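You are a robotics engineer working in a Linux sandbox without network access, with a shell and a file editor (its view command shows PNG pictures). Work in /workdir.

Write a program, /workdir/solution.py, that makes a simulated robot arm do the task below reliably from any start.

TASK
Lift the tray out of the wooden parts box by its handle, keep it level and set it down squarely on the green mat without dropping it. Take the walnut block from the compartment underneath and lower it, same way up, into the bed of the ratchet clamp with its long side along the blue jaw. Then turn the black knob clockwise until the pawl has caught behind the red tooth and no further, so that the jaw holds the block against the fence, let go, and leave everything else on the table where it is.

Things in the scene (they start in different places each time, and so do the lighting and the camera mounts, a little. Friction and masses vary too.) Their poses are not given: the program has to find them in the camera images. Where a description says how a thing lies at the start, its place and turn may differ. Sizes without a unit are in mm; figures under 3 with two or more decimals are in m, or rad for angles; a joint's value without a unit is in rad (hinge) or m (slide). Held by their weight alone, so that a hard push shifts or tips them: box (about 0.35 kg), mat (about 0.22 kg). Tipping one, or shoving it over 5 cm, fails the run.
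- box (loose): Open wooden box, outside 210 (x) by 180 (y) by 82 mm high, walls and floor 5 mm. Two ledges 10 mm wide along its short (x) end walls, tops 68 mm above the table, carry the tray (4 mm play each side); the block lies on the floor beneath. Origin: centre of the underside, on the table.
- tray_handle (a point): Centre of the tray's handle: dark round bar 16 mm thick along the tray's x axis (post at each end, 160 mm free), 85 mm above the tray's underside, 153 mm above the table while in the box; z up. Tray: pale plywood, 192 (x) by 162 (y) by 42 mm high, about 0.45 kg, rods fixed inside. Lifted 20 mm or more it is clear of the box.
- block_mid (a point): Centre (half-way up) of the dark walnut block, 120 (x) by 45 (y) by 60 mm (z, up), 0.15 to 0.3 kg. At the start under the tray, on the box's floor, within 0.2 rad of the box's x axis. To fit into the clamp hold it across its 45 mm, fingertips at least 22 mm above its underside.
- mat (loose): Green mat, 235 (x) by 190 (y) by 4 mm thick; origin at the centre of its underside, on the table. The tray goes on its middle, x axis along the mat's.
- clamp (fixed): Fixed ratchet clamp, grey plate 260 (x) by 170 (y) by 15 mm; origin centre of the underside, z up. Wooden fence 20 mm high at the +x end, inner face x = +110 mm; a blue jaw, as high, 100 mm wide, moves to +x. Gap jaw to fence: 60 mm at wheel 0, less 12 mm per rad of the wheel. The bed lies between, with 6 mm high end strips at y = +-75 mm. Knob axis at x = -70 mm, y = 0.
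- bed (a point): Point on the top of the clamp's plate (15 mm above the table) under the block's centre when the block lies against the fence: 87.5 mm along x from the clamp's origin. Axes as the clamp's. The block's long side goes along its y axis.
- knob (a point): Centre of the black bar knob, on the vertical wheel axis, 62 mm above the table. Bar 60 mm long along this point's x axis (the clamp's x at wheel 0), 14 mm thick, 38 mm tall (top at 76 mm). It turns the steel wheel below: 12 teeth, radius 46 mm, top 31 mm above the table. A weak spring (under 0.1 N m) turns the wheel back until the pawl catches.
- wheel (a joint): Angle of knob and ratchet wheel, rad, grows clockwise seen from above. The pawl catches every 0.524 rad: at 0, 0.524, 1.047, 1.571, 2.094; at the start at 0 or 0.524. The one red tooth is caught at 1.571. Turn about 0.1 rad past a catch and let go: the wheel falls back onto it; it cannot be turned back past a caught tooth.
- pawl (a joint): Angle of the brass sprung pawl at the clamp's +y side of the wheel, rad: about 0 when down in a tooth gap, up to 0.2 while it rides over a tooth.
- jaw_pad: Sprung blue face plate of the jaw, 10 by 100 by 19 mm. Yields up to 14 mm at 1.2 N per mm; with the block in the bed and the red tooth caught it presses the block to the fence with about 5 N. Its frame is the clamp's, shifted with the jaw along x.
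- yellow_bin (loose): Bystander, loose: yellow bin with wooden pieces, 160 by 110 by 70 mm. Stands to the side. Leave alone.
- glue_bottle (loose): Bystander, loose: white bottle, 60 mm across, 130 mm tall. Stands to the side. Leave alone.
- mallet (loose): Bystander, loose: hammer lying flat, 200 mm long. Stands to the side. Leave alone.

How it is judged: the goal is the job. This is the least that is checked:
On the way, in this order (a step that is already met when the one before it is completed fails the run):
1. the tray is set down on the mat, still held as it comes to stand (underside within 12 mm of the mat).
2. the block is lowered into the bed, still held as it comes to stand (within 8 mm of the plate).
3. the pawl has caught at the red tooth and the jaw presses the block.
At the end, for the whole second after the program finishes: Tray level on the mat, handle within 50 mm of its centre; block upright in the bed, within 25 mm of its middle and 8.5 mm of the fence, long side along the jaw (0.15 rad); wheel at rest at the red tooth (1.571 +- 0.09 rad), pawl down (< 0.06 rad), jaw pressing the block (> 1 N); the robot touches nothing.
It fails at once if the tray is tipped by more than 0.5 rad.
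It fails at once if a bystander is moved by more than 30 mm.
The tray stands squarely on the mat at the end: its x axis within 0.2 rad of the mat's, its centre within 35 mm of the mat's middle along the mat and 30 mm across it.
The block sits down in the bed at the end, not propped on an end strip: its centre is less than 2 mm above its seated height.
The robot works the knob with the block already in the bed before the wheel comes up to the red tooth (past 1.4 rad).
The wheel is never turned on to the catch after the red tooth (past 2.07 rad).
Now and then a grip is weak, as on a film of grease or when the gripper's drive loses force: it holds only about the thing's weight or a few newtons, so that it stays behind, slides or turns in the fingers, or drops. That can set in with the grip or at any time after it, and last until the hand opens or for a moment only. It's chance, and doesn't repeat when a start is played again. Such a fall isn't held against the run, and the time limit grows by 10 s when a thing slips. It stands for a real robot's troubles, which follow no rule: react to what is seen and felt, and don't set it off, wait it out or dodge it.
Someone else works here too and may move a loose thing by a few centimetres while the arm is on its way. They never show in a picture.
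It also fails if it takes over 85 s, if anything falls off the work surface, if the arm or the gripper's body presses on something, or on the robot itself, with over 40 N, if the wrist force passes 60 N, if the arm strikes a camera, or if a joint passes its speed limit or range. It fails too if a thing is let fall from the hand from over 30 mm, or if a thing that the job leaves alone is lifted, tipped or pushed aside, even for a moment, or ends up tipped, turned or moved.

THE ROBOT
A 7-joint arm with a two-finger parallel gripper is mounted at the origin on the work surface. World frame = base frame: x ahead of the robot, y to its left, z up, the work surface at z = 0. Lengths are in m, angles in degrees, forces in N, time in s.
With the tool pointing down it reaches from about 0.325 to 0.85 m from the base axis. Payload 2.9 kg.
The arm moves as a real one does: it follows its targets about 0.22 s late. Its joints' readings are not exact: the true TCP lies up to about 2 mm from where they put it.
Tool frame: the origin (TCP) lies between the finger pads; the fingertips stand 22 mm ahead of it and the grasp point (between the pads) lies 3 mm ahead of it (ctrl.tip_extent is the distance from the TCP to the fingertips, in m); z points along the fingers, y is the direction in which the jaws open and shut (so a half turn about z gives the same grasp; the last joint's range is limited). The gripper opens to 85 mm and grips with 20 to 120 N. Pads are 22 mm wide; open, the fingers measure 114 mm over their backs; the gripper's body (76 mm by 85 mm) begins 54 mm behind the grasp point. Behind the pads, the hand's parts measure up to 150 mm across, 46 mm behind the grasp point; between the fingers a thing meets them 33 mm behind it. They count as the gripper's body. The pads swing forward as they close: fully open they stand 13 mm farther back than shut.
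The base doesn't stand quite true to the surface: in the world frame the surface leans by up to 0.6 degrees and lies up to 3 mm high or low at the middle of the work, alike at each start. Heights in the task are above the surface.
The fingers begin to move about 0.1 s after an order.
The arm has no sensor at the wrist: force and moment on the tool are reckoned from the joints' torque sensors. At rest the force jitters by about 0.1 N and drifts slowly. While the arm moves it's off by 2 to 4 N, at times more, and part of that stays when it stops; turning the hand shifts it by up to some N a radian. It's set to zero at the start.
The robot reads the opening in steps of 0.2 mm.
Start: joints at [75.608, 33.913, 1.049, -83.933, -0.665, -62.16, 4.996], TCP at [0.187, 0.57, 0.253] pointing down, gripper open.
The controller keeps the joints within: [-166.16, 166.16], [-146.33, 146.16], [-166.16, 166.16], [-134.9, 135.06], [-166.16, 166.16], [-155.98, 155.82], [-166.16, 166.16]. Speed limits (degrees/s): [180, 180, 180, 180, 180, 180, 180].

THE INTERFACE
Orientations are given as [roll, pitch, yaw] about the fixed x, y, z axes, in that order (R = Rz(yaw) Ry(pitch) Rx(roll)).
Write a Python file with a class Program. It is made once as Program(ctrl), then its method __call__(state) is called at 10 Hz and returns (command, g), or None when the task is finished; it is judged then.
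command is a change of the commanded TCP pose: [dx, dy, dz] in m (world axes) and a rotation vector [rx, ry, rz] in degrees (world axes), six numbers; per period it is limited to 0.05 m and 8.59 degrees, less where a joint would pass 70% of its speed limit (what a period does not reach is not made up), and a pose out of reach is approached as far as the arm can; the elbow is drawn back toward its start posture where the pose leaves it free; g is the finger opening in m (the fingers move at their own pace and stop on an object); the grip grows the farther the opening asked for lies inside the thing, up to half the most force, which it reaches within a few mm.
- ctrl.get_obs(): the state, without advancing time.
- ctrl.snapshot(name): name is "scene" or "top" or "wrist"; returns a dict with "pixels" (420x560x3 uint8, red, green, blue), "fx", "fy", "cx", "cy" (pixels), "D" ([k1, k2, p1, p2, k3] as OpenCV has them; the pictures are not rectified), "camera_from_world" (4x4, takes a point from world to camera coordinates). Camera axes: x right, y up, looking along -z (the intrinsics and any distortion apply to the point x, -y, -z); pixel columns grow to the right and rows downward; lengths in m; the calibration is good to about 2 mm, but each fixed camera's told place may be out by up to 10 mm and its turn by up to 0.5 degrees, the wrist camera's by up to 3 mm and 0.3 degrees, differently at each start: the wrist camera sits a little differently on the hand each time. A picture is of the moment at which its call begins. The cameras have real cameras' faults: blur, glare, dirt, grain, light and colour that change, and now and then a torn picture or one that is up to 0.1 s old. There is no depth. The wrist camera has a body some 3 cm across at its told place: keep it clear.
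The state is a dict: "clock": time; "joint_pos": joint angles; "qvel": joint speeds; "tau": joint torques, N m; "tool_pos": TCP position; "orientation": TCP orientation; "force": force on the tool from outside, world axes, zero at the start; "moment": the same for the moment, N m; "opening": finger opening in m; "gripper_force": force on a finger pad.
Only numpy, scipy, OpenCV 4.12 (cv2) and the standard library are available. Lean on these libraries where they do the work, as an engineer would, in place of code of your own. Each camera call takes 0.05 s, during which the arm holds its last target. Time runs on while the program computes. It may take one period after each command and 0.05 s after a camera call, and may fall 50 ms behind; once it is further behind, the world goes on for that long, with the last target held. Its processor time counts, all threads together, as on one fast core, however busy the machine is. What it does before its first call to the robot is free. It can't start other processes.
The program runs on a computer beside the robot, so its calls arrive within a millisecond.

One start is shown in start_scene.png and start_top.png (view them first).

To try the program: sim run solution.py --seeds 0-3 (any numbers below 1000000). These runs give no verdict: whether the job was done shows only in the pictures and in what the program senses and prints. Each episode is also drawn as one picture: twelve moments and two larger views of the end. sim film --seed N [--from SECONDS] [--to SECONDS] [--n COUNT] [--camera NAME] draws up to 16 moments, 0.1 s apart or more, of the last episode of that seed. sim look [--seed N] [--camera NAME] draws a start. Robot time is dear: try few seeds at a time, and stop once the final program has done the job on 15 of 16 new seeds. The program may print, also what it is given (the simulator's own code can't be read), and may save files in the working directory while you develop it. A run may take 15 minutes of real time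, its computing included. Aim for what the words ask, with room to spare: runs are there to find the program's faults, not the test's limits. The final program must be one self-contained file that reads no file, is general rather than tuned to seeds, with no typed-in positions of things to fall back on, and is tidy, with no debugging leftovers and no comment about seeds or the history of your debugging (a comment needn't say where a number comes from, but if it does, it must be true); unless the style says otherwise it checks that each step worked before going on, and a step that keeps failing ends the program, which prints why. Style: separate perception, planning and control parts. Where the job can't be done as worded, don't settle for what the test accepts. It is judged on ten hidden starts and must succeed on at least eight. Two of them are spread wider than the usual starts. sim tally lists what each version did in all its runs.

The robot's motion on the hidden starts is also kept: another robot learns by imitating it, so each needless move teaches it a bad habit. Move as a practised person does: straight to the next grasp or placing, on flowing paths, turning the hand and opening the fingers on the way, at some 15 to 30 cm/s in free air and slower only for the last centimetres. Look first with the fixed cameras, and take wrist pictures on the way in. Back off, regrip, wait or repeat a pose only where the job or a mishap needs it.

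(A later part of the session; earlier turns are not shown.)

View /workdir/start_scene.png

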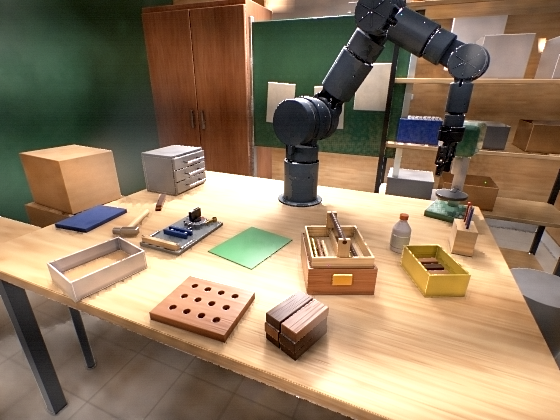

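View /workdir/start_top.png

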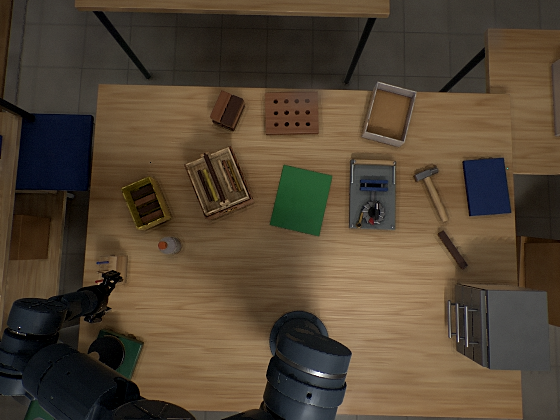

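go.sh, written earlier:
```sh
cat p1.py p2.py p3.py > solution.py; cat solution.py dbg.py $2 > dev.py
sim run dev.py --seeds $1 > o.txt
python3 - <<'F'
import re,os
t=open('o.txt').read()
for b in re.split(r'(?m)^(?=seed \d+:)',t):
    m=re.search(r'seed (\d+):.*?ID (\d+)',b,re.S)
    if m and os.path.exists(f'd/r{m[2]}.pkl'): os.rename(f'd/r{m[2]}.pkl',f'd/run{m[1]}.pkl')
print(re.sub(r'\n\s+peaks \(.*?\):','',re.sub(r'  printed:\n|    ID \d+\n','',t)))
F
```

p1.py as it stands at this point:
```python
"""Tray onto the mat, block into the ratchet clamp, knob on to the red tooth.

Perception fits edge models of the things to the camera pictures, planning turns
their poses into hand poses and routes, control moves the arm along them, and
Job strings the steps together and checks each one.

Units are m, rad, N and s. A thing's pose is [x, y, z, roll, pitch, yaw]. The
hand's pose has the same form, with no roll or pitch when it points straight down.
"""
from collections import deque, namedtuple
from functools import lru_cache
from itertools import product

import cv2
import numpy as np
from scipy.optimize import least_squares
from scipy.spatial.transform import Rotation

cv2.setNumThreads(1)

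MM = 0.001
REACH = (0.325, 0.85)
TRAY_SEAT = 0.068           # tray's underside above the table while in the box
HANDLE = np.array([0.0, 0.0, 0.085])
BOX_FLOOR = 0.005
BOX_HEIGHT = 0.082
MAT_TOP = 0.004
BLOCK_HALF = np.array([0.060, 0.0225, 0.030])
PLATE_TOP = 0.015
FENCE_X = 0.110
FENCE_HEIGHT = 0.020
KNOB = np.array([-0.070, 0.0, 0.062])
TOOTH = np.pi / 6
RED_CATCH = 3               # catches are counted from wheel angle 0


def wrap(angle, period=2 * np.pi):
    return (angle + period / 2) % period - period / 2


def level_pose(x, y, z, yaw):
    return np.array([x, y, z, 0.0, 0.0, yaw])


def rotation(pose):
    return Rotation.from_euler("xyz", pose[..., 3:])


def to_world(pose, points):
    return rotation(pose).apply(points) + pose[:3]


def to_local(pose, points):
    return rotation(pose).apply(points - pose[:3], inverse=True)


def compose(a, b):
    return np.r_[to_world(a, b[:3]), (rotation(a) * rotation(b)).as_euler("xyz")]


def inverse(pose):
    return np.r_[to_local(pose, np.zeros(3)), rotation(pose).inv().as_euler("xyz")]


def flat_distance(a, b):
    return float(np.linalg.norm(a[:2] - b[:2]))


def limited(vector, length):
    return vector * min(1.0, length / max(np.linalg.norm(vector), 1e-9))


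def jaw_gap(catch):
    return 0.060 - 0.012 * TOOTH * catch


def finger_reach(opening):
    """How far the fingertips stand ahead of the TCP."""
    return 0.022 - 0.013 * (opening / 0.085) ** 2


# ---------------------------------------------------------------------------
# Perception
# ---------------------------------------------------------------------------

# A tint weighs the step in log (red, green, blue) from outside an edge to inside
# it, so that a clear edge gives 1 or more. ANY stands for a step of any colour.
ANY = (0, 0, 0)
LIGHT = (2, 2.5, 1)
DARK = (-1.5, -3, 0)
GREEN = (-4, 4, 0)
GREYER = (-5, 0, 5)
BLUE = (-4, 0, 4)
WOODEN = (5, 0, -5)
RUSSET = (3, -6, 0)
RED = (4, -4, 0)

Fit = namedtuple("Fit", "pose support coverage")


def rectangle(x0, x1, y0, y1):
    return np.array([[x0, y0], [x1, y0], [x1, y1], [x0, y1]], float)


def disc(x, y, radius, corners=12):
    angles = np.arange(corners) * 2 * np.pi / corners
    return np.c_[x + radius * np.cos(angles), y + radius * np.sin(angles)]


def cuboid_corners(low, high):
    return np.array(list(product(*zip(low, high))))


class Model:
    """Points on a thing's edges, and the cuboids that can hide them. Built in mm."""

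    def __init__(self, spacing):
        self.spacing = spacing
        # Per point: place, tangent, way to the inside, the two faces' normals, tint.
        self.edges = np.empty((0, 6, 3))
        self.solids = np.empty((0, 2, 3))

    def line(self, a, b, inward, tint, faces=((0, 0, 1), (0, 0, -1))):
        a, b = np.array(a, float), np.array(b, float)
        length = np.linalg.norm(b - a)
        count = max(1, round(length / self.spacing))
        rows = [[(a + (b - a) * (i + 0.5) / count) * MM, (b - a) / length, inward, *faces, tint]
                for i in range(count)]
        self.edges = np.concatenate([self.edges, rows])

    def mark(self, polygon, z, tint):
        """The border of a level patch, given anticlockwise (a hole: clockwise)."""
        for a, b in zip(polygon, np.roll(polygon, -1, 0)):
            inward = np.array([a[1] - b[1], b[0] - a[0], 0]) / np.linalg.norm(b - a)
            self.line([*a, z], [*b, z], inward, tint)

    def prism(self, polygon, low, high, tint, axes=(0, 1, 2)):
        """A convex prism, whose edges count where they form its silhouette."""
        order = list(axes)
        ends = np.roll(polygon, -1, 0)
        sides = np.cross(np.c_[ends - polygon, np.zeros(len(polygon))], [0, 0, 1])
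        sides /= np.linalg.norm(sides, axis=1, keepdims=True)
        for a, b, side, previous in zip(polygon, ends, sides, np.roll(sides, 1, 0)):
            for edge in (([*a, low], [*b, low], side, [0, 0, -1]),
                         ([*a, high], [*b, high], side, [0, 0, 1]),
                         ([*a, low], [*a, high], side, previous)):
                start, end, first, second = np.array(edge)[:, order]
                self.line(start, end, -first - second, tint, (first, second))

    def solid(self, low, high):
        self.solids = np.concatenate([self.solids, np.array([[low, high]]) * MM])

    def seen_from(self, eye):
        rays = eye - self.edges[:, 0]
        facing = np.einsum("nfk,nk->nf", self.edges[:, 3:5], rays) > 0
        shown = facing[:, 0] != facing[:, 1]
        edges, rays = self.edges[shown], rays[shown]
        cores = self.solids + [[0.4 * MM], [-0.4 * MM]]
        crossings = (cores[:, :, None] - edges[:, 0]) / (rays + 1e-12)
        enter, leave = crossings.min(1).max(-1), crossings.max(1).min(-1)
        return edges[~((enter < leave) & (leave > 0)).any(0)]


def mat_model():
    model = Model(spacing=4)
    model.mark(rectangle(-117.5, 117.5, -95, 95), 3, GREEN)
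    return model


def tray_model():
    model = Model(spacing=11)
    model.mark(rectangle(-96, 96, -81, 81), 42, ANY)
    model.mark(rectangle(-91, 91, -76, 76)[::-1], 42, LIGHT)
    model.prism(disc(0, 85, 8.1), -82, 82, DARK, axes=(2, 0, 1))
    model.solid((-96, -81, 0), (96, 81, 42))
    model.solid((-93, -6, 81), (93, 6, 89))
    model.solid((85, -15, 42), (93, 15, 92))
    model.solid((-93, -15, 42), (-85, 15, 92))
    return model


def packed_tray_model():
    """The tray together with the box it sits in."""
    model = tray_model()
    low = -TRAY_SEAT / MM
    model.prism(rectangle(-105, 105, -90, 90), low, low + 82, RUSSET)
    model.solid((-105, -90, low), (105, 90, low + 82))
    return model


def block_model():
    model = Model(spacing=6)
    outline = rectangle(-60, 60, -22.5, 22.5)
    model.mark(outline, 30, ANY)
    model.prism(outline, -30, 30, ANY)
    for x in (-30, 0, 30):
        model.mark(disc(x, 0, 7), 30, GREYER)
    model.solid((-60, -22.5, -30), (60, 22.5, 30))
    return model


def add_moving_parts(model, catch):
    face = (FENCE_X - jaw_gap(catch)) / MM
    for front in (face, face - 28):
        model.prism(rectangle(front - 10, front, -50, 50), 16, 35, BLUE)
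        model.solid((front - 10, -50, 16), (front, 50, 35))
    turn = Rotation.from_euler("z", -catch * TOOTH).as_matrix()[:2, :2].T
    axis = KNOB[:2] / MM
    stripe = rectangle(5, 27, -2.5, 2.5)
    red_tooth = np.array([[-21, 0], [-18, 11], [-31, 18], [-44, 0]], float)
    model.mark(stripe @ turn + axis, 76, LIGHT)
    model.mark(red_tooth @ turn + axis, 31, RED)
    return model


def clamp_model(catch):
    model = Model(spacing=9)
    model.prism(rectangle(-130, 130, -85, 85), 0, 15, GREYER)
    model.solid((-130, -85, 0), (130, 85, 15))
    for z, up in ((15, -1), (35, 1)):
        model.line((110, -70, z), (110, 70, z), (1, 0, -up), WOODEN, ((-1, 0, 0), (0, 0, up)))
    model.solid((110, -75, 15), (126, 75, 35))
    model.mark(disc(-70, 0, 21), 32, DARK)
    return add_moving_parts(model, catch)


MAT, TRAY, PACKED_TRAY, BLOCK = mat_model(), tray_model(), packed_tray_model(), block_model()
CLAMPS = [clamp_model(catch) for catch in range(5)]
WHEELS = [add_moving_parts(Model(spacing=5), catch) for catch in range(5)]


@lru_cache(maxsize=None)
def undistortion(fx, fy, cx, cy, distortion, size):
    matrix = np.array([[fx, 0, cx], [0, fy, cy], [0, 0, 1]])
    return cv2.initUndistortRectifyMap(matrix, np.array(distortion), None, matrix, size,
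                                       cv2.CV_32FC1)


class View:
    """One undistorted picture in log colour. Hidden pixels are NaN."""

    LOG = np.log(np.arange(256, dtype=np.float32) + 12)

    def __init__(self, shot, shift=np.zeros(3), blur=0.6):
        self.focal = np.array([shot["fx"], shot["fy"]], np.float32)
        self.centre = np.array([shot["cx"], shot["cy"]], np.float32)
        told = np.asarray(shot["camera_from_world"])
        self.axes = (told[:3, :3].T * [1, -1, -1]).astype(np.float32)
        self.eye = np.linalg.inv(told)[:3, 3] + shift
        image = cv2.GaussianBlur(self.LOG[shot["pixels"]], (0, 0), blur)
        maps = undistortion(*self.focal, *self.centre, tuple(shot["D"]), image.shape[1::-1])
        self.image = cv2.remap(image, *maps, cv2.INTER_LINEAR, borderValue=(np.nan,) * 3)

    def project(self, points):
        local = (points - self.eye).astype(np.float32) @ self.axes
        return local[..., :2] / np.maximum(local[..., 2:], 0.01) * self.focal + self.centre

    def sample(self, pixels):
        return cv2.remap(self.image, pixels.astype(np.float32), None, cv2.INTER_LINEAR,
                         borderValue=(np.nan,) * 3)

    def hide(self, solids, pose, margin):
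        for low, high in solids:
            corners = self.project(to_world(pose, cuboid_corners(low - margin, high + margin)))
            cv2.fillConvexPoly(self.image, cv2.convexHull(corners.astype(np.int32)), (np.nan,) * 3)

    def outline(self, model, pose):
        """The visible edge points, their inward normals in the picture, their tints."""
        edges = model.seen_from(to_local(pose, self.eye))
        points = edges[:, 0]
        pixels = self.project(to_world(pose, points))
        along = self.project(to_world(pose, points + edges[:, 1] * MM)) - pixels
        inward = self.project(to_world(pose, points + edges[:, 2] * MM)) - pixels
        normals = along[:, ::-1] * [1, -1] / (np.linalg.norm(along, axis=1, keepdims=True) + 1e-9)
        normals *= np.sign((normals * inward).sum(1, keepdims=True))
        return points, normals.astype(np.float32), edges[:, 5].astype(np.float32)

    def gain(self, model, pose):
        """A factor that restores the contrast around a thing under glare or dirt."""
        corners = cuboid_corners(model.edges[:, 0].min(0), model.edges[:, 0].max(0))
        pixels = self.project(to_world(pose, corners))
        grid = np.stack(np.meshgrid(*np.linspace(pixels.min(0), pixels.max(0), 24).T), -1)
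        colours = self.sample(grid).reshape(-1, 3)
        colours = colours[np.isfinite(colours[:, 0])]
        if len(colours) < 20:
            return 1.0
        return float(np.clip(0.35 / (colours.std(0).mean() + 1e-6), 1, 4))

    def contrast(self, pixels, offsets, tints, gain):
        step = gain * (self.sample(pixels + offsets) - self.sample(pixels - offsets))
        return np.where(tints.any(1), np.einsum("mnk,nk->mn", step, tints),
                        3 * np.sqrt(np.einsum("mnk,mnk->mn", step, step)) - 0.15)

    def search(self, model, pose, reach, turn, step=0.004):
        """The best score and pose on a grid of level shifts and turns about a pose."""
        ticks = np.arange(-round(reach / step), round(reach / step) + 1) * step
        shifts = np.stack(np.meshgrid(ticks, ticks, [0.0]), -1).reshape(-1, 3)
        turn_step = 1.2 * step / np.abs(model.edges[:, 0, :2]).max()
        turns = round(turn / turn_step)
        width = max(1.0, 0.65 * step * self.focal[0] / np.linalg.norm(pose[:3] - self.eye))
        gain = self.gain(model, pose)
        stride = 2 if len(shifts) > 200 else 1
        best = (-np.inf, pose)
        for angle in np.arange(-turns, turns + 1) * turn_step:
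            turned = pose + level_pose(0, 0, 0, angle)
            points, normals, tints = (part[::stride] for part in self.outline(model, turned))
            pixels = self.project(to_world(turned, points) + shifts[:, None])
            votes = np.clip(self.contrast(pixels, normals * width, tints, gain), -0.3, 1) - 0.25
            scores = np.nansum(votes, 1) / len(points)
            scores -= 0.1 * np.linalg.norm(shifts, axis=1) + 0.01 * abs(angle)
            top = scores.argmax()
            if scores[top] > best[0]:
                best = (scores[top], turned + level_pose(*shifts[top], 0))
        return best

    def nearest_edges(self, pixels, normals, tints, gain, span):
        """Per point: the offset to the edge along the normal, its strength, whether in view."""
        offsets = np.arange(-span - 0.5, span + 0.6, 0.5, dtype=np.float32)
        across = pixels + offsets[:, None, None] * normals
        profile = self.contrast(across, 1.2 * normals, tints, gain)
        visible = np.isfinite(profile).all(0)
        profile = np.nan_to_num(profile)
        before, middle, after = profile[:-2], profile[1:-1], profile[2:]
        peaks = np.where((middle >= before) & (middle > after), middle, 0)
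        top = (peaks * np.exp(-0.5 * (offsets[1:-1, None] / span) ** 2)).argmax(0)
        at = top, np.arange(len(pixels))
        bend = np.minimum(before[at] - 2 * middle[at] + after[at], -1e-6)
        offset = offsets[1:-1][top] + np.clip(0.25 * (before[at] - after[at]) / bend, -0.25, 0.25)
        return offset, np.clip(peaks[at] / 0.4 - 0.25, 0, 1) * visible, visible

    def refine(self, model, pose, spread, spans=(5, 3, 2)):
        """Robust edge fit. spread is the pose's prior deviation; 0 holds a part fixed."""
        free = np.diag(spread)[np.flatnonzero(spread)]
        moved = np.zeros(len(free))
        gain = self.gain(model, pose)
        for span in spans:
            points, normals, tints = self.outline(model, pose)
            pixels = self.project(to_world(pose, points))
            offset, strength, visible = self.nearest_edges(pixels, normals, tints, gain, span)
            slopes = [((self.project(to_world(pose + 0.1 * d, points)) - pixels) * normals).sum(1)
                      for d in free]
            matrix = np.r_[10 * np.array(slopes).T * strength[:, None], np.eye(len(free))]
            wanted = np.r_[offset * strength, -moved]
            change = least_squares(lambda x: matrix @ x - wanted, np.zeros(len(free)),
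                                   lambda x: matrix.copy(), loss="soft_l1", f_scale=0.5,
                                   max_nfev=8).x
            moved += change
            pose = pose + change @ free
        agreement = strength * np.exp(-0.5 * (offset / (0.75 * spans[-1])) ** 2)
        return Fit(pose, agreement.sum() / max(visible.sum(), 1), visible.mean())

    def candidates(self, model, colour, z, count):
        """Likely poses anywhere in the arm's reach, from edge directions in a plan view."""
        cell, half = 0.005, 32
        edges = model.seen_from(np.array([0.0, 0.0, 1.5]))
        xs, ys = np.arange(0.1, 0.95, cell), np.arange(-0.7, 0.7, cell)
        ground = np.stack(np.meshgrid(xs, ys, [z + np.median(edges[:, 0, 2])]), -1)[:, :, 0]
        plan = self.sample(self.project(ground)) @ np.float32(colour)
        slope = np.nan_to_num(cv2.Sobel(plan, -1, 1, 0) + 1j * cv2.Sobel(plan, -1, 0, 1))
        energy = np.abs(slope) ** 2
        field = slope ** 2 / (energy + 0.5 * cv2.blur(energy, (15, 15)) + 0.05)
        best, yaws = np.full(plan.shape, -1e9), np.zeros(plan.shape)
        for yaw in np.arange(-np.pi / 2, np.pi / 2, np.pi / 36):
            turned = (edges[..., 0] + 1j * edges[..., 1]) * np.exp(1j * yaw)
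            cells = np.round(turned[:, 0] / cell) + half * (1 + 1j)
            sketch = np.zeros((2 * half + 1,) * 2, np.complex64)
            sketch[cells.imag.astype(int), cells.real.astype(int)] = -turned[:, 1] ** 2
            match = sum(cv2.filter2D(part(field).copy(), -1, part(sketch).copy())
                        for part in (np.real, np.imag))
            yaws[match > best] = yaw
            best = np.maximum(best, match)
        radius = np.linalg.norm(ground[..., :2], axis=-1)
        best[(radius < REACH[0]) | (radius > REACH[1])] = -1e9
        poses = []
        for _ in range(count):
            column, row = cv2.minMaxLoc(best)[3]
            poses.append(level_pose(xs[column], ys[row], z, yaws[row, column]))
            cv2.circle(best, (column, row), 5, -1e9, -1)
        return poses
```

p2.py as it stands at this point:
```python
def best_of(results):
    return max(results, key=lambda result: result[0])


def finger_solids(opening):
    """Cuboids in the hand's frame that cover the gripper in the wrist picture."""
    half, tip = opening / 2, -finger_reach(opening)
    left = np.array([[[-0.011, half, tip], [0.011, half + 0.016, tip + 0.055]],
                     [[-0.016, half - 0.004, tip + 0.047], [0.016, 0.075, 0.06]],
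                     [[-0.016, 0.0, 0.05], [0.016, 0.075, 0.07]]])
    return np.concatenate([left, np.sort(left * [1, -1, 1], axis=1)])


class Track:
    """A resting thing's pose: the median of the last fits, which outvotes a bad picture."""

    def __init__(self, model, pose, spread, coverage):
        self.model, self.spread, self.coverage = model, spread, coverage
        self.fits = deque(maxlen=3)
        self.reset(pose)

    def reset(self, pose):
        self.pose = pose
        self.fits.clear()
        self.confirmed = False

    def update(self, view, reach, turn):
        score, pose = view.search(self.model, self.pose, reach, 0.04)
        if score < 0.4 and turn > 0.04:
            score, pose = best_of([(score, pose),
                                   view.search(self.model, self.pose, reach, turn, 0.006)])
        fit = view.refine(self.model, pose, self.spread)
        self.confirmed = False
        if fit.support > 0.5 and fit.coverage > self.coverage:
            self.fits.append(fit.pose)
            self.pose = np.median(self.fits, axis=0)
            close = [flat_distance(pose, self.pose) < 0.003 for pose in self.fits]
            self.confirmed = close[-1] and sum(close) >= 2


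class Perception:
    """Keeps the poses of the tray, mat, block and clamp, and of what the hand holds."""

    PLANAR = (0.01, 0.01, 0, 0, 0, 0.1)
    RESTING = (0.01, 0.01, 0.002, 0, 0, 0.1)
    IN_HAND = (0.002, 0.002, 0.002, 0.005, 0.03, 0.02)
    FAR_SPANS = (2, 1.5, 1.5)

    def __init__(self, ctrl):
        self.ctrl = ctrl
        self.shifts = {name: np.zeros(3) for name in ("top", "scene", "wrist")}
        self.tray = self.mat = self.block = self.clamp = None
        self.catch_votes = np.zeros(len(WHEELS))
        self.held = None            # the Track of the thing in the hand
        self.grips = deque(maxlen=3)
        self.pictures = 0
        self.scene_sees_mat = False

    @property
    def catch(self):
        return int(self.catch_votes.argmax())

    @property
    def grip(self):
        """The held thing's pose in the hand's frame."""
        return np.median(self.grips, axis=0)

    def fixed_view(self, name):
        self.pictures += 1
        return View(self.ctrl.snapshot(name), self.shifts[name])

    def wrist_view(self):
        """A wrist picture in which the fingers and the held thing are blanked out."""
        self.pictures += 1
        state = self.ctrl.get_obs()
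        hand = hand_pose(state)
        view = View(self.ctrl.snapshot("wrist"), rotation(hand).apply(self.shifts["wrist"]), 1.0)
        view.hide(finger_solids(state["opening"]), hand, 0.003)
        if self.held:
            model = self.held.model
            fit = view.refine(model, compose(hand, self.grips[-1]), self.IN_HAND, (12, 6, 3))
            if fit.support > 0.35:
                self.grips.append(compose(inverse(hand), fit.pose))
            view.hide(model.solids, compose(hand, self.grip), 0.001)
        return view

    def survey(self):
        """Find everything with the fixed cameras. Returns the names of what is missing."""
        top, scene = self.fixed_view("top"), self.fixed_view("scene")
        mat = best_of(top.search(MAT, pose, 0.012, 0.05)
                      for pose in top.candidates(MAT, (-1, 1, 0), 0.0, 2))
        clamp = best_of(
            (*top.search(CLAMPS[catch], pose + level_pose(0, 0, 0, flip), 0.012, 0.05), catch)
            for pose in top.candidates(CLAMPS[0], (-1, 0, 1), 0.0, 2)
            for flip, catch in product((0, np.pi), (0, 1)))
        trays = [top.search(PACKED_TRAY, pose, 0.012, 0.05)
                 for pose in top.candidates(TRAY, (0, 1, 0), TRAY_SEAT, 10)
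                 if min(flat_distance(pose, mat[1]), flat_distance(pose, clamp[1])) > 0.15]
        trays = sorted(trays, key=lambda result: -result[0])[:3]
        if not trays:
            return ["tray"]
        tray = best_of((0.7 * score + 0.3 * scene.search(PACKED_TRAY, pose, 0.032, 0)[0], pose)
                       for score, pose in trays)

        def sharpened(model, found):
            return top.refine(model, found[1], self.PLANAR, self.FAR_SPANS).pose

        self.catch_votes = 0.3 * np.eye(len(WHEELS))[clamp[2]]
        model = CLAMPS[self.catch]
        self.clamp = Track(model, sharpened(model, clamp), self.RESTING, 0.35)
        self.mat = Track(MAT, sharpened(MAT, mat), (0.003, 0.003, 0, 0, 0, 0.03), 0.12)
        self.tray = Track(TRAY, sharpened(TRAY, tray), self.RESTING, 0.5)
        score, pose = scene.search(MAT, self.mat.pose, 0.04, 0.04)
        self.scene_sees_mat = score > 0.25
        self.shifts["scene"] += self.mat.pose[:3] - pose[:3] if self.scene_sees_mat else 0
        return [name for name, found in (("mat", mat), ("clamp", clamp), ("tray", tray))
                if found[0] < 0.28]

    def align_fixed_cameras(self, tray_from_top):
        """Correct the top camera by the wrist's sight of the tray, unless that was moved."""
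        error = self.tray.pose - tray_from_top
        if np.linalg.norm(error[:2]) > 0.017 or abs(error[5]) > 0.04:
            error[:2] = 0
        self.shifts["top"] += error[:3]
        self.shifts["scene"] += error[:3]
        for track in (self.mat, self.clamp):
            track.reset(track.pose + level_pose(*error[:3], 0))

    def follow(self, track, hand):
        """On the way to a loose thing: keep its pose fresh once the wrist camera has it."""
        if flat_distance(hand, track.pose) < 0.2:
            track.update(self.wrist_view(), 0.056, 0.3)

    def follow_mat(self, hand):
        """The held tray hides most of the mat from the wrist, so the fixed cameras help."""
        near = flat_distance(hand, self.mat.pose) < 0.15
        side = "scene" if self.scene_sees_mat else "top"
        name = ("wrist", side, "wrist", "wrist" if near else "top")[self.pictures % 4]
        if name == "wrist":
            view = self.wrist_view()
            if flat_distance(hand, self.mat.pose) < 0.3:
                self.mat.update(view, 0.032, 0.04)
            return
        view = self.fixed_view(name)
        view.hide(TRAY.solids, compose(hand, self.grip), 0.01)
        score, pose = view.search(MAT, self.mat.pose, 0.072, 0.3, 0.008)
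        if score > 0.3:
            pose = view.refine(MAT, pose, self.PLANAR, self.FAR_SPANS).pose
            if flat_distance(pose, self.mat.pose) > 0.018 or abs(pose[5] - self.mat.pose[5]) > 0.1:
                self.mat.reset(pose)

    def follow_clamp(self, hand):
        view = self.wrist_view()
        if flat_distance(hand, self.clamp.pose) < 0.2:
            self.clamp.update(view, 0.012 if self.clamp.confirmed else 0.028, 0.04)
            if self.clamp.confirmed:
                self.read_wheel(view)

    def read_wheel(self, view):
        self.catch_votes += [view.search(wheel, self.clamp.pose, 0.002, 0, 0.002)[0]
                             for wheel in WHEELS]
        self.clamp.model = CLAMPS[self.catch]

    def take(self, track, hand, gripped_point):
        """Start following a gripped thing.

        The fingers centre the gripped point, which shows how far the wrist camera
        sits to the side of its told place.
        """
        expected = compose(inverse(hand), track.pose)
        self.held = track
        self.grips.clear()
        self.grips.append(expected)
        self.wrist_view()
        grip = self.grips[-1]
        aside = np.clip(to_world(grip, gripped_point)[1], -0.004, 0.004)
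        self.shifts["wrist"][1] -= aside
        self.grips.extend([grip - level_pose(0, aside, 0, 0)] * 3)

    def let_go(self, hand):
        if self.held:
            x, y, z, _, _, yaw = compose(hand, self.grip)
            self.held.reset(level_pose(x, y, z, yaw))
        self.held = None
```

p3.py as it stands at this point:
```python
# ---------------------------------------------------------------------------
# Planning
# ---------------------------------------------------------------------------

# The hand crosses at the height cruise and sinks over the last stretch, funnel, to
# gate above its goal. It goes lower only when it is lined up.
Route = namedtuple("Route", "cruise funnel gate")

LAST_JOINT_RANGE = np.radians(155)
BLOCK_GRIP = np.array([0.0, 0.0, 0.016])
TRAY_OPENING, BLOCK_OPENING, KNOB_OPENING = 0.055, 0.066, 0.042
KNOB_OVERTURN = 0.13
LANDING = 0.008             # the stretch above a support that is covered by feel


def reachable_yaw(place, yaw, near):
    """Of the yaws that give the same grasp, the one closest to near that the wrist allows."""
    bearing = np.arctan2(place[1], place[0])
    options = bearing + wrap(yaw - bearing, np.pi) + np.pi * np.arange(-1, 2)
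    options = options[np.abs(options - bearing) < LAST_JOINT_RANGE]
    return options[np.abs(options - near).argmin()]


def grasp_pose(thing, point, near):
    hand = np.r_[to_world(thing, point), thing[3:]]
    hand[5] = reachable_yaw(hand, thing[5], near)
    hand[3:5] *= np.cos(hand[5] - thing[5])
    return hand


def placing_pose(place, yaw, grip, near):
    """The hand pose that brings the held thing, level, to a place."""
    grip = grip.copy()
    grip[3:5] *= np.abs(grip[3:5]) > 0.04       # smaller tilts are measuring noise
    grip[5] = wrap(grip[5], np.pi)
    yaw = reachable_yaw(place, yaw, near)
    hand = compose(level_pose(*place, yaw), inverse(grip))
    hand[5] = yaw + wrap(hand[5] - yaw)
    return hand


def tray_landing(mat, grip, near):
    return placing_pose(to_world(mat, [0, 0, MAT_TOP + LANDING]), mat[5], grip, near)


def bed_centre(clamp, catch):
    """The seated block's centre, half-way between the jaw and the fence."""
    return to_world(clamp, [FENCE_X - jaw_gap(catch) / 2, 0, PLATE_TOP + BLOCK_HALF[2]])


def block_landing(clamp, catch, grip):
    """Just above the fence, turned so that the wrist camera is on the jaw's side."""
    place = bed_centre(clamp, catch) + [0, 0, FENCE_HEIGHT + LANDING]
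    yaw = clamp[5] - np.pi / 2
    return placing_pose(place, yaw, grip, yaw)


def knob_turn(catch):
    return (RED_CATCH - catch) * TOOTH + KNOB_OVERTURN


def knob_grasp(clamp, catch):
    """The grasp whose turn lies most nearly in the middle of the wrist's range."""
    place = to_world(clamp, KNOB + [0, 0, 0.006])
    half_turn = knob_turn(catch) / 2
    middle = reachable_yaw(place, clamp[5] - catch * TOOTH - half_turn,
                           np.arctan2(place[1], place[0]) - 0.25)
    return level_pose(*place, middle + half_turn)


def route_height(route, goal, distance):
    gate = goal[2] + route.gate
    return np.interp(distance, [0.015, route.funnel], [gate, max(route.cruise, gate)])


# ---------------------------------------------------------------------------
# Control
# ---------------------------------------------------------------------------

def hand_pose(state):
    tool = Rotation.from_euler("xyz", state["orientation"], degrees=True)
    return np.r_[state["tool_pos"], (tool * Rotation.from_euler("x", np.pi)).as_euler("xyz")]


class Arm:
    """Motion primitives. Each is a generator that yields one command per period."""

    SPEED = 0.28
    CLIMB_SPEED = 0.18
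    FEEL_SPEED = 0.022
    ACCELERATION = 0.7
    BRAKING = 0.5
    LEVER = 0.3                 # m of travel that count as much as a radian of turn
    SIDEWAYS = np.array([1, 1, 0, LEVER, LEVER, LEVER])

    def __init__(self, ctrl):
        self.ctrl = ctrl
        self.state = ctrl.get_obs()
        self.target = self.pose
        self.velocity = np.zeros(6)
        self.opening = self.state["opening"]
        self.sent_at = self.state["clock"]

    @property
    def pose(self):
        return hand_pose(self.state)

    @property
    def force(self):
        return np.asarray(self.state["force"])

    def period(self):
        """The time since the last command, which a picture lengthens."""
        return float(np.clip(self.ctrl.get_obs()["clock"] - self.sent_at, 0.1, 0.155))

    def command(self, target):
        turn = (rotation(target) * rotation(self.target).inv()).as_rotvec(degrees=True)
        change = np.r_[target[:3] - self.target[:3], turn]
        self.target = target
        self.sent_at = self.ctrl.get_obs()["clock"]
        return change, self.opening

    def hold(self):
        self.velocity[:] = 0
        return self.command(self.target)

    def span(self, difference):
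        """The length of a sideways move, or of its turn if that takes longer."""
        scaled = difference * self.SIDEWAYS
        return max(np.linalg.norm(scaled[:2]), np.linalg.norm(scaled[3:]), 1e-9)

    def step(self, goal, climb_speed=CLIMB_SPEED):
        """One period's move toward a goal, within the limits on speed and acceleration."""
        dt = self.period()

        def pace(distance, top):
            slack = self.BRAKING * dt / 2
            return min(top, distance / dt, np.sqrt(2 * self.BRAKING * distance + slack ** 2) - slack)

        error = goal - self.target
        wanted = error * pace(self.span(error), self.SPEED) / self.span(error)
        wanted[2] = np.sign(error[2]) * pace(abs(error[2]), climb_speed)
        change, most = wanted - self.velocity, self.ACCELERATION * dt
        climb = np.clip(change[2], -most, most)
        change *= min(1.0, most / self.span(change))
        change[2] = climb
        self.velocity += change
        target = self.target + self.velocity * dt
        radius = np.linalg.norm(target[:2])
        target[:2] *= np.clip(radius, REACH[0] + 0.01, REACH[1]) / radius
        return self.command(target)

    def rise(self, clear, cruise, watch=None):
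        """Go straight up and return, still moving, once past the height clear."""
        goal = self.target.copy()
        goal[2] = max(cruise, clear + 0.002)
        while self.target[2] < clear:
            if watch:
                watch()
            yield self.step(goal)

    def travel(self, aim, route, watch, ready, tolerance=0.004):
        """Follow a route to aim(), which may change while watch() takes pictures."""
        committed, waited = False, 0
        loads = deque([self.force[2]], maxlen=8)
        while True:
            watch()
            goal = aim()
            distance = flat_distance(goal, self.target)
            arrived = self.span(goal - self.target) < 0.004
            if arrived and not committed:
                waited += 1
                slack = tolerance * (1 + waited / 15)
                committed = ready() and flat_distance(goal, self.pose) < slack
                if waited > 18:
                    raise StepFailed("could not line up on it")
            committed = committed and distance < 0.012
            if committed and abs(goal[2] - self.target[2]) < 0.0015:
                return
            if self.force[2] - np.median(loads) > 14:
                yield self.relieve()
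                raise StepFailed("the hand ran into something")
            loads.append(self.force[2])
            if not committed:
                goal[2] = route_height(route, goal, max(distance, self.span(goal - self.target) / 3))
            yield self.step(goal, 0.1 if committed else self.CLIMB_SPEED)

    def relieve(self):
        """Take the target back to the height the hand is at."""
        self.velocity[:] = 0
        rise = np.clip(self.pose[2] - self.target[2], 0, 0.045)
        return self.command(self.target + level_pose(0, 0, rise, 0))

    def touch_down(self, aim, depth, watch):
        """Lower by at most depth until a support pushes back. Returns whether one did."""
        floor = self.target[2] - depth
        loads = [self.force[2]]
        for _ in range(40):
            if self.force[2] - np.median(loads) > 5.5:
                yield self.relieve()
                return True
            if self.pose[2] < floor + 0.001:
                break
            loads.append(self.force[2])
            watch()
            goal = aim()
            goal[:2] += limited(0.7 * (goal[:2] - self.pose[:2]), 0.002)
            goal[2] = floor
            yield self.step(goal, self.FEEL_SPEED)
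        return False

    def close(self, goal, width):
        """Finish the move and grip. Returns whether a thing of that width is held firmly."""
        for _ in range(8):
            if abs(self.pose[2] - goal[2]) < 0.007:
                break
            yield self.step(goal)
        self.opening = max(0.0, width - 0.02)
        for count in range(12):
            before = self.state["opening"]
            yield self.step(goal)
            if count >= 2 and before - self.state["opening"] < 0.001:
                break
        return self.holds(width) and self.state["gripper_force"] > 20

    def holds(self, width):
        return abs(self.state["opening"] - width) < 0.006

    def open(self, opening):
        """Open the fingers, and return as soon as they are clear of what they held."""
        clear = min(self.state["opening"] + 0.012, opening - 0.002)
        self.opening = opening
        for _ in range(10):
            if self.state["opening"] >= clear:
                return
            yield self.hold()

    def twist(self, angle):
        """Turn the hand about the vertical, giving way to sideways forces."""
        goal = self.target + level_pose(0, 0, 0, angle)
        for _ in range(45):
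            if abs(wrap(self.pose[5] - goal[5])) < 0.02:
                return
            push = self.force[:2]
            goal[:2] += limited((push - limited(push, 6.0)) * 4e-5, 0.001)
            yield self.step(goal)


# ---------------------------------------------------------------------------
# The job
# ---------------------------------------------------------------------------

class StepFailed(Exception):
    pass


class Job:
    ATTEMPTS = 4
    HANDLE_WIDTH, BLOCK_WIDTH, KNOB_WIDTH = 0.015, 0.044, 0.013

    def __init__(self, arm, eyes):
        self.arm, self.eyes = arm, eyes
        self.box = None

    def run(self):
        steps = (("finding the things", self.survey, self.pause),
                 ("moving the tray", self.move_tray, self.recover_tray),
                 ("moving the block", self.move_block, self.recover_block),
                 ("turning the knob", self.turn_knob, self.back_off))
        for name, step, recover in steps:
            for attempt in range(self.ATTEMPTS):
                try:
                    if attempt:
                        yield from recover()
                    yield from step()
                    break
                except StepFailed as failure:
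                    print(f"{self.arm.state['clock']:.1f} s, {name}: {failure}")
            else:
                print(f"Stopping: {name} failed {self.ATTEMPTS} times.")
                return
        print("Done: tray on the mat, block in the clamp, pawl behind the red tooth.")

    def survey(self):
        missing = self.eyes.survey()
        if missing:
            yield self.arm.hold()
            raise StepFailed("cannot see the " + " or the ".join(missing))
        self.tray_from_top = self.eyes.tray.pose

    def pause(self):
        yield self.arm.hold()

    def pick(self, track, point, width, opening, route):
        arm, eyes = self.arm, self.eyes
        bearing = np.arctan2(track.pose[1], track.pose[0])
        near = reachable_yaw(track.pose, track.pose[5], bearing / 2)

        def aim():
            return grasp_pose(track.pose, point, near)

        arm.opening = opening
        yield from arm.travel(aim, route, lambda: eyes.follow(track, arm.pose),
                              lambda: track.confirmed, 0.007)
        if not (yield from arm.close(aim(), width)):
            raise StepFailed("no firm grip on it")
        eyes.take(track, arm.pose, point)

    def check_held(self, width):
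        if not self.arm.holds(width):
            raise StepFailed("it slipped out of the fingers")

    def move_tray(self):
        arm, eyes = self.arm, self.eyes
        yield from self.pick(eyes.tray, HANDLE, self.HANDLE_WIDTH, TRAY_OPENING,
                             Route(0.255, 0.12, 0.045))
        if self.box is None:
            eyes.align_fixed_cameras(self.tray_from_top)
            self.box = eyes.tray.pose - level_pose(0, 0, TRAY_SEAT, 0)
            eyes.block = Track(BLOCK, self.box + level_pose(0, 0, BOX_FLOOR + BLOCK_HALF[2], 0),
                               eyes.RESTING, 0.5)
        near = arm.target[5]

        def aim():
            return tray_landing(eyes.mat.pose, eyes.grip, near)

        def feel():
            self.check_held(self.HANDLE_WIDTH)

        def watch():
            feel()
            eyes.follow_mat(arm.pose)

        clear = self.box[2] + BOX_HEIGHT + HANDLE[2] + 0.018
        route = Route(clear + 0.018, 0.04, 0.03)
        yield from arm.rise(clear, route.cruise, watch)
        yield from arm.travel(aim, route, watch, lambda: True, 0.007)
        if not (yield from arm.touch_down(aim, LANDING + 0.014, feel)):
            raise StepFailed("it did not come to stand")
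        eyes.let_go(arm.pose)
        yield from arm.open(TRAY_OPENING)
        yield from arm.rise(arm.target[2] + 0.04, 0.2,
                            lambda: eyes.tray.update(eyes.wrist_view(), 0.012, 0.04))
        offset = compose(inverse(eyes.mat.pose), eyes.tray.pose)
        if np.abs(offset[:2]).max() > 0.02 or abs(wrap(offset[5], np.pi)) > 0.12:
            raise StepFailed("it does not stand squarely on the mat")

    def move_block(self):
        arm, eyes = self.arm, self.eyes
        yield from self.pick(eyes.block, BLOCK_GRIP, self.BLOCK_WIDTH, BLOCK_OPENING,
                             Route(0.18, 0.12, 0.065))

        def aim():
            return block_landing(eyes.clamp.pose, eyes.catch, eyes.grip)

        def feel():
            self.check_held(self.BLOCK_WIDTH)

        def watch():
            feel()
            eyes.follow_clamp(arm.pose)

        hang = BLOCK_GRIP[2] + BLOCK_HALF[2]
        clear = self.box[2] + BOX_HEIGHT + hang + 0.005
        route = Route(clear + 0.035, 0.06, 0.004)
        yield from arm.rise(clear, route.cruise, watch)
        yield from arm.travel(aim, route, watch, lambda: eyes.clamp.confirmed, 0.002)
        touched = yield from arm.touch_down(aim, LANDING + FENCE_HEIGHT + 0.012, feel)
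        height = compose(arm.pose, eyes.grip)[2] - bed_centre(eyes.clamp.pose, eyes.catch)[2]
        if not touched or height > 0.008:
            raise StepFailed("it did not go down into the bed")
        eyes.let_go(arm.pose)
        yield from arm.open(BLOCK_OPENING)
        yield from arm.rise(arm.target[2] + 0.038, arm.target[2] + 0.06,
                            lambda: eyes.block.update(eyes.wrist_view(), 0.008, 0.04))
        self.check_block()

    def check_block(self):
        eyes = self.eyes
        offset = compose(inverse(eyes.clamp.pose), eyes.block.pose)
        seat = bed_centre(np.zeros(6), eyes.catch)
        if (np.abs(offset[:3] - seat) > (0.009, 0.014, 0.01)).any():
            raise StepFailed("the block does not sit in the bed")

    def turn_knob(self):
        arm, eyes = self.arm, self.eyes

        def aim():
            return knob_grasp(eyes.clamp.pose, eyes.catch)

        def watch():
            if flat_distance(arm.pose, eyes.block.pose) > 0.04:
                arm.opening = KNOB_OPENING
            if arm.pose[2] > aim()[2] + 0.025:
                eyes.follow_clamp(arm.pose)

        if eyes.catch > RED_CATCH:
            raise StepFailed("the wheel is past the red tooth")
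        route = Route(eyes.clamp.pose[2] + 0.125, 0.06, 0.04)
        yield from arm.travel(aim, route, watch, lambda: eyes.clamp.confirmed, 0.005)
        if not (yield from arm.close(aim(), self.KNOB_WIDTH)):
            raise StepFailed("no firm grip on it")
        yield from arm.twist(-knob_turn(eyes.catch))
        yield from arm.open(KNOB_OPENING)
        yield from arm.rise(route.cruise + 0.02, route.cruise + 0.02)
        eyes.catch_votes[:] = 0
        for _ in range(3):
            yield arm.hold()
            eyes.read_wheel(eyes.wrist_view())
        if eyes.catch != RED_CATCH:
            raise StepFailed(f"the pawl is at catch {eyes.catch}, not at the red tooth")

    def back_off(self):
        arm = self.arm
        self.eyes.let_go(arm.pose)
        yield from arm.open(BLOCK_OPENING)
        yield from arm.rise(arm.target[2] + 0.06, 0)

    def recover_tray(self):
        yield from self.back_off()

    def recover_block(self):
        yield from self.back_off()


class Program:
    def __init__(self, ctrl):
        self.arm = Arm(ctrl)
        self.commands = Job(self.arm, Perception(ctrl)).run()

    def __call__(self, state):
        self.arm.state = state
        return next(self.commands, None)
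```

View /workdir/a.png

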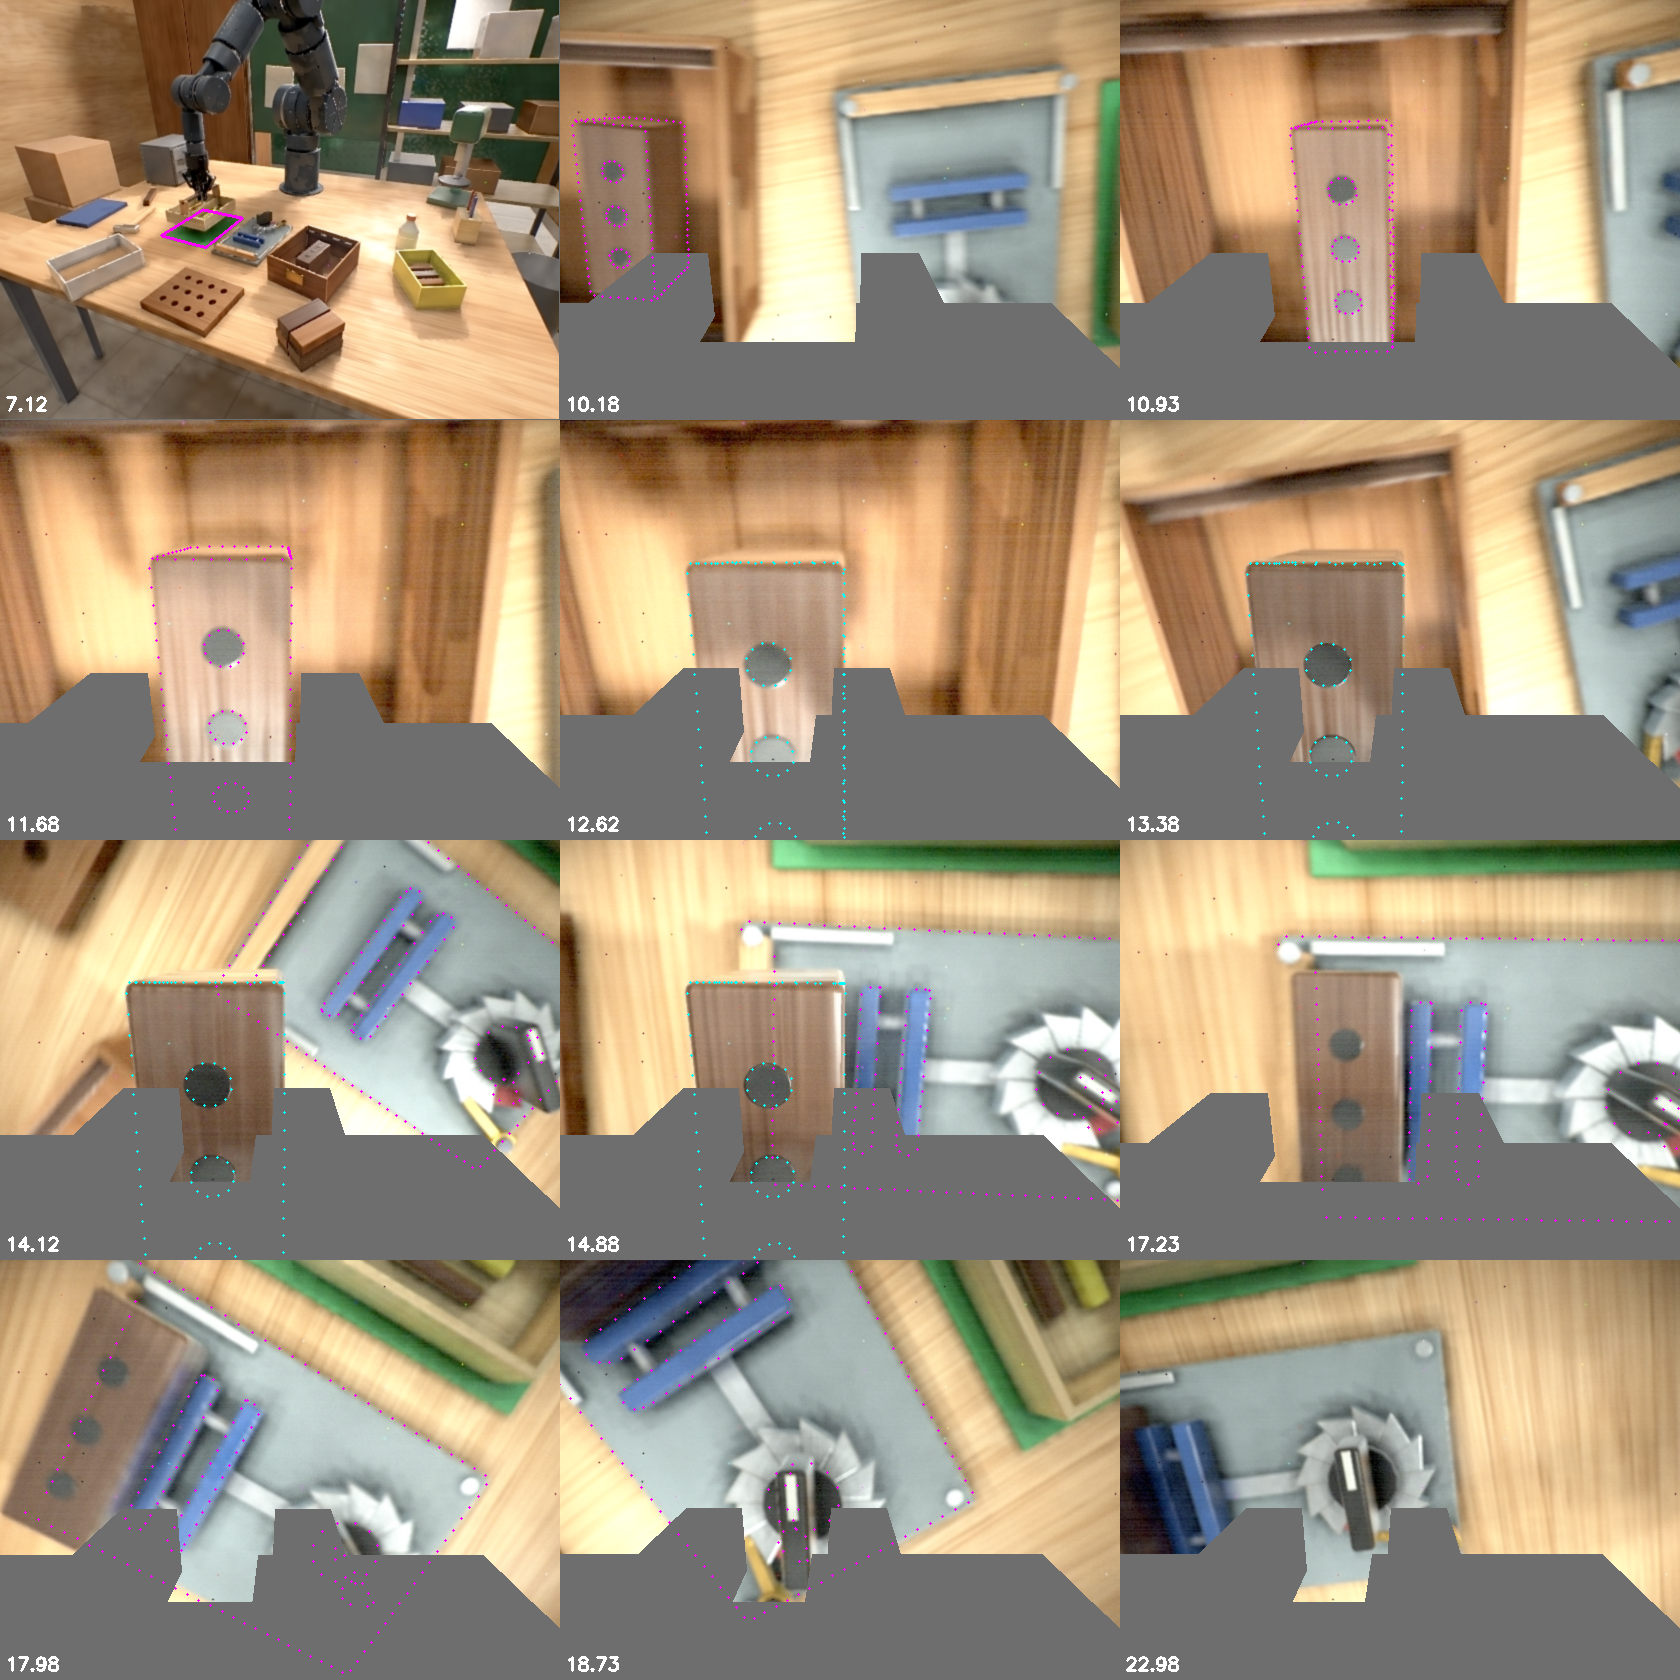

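```bash
cd /workdir; cat > ed.py <<'E'
def ed(f,*pairs):
    s=open(f).read()
    for a,b in zip(pairs[::2],pairs[1::2]):
        if isinstance(a,tuple):
            i=s.index(a[0]);j=s.index(a[1],i);s=s[:i]+b+s[j:]
        else:
            assert a in s,a
            s=s.replace(a,b)
    open(f,'w').write(s)
E
python3 - <<'E'
from ed import ed
ed('p1.py',('def block_model','def add_moving'),'''def block_model():
    model = Model(spacing=4)
    model.mark(rectangle(-59.5, 59.5, -22, 22), 30, ANY)
    for x in (-30, 0, 30):
        model.mark(disc(x, 0, 7, 20), 30, GREYER)
    model.solid((-60, -22.5, -30), (60, 22.5, 30))
    return model


''',
"1.2 * normals","2 * self.blur * normals",
"        self.focal = ","        self.blur = blur\n        self.focal = ")
ed('p2.py',"[[-0.016, half - 0.004, tip + 0.047], [0.016, 0.075, 0.06]]","[[-0.016, half - 0.002, tip + 0.049], [0.016, 0.075, 0.06]]",
"[[-0.016, 0.0, 0.05], [0.016, 0.075, 0.07]]","[[-0.016, 0.0, tip + 0.066], [0.016, 0.075, 0.07]]","hand, 0.003)","hand, 0.0015)")
ed('an.py',',.003)',',.0015)')
ed('p3.py',"FEEL_SPEED = 0.022","FEEL_SPEED = 0.011","LANDING = 0.008 ","LANDING = 0.007 ",
"tolerance=0.004","tolerance=0.05","lambda: track.confirmed, 0.007","lambda: track.confirmed","lambda: True, 0.007","lambda: True","eyes.clamp.confirmed, 0.005","eyes.clamp.confirmed",
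"self.span(goal - self.target) < 0.004","self.span(goal - self.target) < 0.008",
"Take the target back to the height the hand is at.","Take the target back up to just above the hand, which unloads a contact.",
"self.pose[2] - self.target[2], 0, 0.045","self.pose[2] + 0.002 - self.target[2], 0, 0.045",
"def touch_down(self, aim, depth, watch):","def touch_down(self, aim, depth, watch, free=(0, 0)):",
'''Returns whether one did."""
        floor = self.target[2] - depth
''','''Returns whether one did.

        Between the depths free no contact is expected, and the hand moves faster.
        """
        start = self.target[2]
        floor = start - depth
''',"in range(40)","in range(50)","> 5.5:","> 5:",
"            yield self.step(goal, self.FEEL_SPEED)","            brisk = free[0] < start - self.target[2] < free[1]\n            yield self.step(goal, self.FEEL_SPEED * (2 if brisk else 1))",
"        touched = yield from arm.touch_down(aim, LANDING + FENCE_HEIGHT + 0.012, feel)","        touched = yield from arm.touch_down(aim, LANDING + FENCE_HEIGHT + 0.012, feel,\n                                            (LANDING + 0.003, FENCE_HEIGHT + 0.001))",
'''            push = self.force[:2]
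            goal[:2] += limited((push - limited(push, 6.0)) * 4e-5, 0.001)''','''            goal[:3] += limited((self.force - limited(self.force, 6.0)) * 4e-5, 0.0007)''',
"giving way to sideways forces","giving way to forces on it","Route(clear + 0.035, 0.06, 0.004)","Route(clear + 0.035, 0.06, 0.0)","confirmed, 0.002)","confirmed, 0.003)")
E
time bash go.sh 0-7
```

```text
seed 0: stopped at 34.98 s: the program stopped with an error, or used up its computing time (34.98 s, 0.53 s of it while the program computed) {'wrist_N': 34.16, 'joint_speed': 0.3}
    Traceback (most recent call last):
      File "/workdir/dev.py", line 1034, in __call__
        _pk.dump(_L,open(f'/workdir/d/r{s.n}.pkl','wb'));return None
        ~~~~~~~~^^^^^^^^^^^^^^^^^^^^^^^^^^^^^^^^^^^^^^^^
    OSError: [Errno 27] File too large
    24.3 s, turning the knob: could not line up on it
    27.8 s, turning the knob: could not line up on it
    31.4 s, turning the knob: could not line up on it
    34.9 s, turning the knob: could not line up on it
    Stopping: turning the knob failed 4 times.
seed 1: ran (25.97 s, 0.62 s of it while the program computed) {'wrist_N': 27.36, 'joint_speed': 0.41}
    Done: tray on the mat, block in the clamp, pawl behind the red tooth.
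seed 2: stopped at 35.32 s: the program stopped with an error, or used up its computing time (35.32 s, 0.52 s of it while the program computed) {'wrist_N': 25.33, 'joint_speed': 0.31}; upsets: ['mat was moved 19 mm at 6.6 s']
    Traceback (most recent call last):
      File "/workdir/dev.py", line 1034, in __call__
        _pk.dump(_L,open(f'/workdir/d/r{s.n}.pkl','wb'));return None
        ~~~~~~~~^^^^^^^^^^^^^^^^^^^^^^^^^^^^^^^^^^^^^^^^
    OSError: [Errno 27] File too large
    17.3 s, moving the block: it did not go down into the bed
    20.9 s, moving the block: could not line up on it
    33.5 s, turning the knob: the pawl is at catch 4, not at the red tooth
    34.3 s, turning the knob: the wheel is past the red tooth
    34.8 s, turning the knob: the wheel is past the red tooth
    35.3 s, turning the knob: the wheel is past the red tooth
    Stopping: turning the knob failed 4 times.
seed 3: stopped at 24.52 s: the program stopped with an error, or used up its computing time (24.52 s, 0.53 s of it while the program computed) {'wrist_N': 20.42, 'joint_speed': 0.24}; upsets: ['mat was moved 25 mm at 6.9 s']
    Traceback (most recent call last):
      File "/workdir/dev.py", line 1034, in __call__
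        _pk.dump(_L,open(f'/workdir/d/r{s.n}.pkl','wb'));return None
        ~~~~~~~~^^^^^^^^^^^^^^^^^^^^^^^^^^^^^^^^^^^^^^^^
    OSError: [Errno 27] File too large
    14.4 s, moving the block: it slipped out of the fingers
    18.0 s, moving the block: could not line up on it
    21.2 s, moving the block: could not line up on it
    24.5 s, moving the block: could not line up on it
    Stopping: moving the block failed 4 times.
seed 4: ran (23.98 s, 0.63 s of it while the program computed) {'wrist_N': 30.75, 'joint_speed': 0.38}
    Done: tray on the mat, block in the clamp, pawl behind the red tooth.
seed 5: stopped at 34.91 s: the program stopped with an error, or used up its computing time (34.91 s, 0.51 s of it while the program computed) {'wrist_N': 32.76, 'joint_speed': 0.27}
    Traceback (most recent call last):
      File "/workdir/dev.py", line 1034, in __call__
        _pk.dump(_L,open(f'/workdir/d/r{s.n}.pkl','wb'));return None
        ~~~~~~~~^^^^^^^^^^^^^^^^^^^^^^^^^^^^^^^^^^^^^^^^
    OSError: [Errno 27] File too large
    24.3 s, turning the knob: the pawl is at catch 2, not at the red tooth
    28.9 s, turning the knob: could not line up on it
    31.4 s, turning the knob: no firm grip on it
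    34.9 s, turning the knob: could not line up on it
    Stopping: turning the knob failed 4 times.
seed 6: ran (27.88 s, 0.53 s of it while the program computed) {'wrist_N': 19.33, 'joint_speed': 0.46}
    Done: tray on the mat, block in the clamp, pawl behind the red tooth.
seed 7: ran (27.17 s, 0.53 s of it while the program computed) {'wrist_N': 39.38, 'joint_speed': 0.34}
    Done: tray on the mat, block in the clamp, pawl behind the red tooth.
seed 0 drawn, picture: /workdir/pics/film_40_0.png
seed 1 drawn, picture: /workdir/pics/film_40_1.png
seed 2 drawn, picture: /workdir/pics/film_40_2.png
seed 3 drawn, picture: /workdir/pics/film_40_3.png
seed 4 drawn, picture: /workdir/pics/film_40_4.png
seed 5 drawn, picture: /workdir/pics/film_40_5.png
seed 6 drawn, picture: /workdir/pics/film_40_6.png
seed 7 drawn, picture: /workdir/pics/film_40_7.png
8 run


real	2m7.042s
user	0m0.053s
sys	0m0.008s
```

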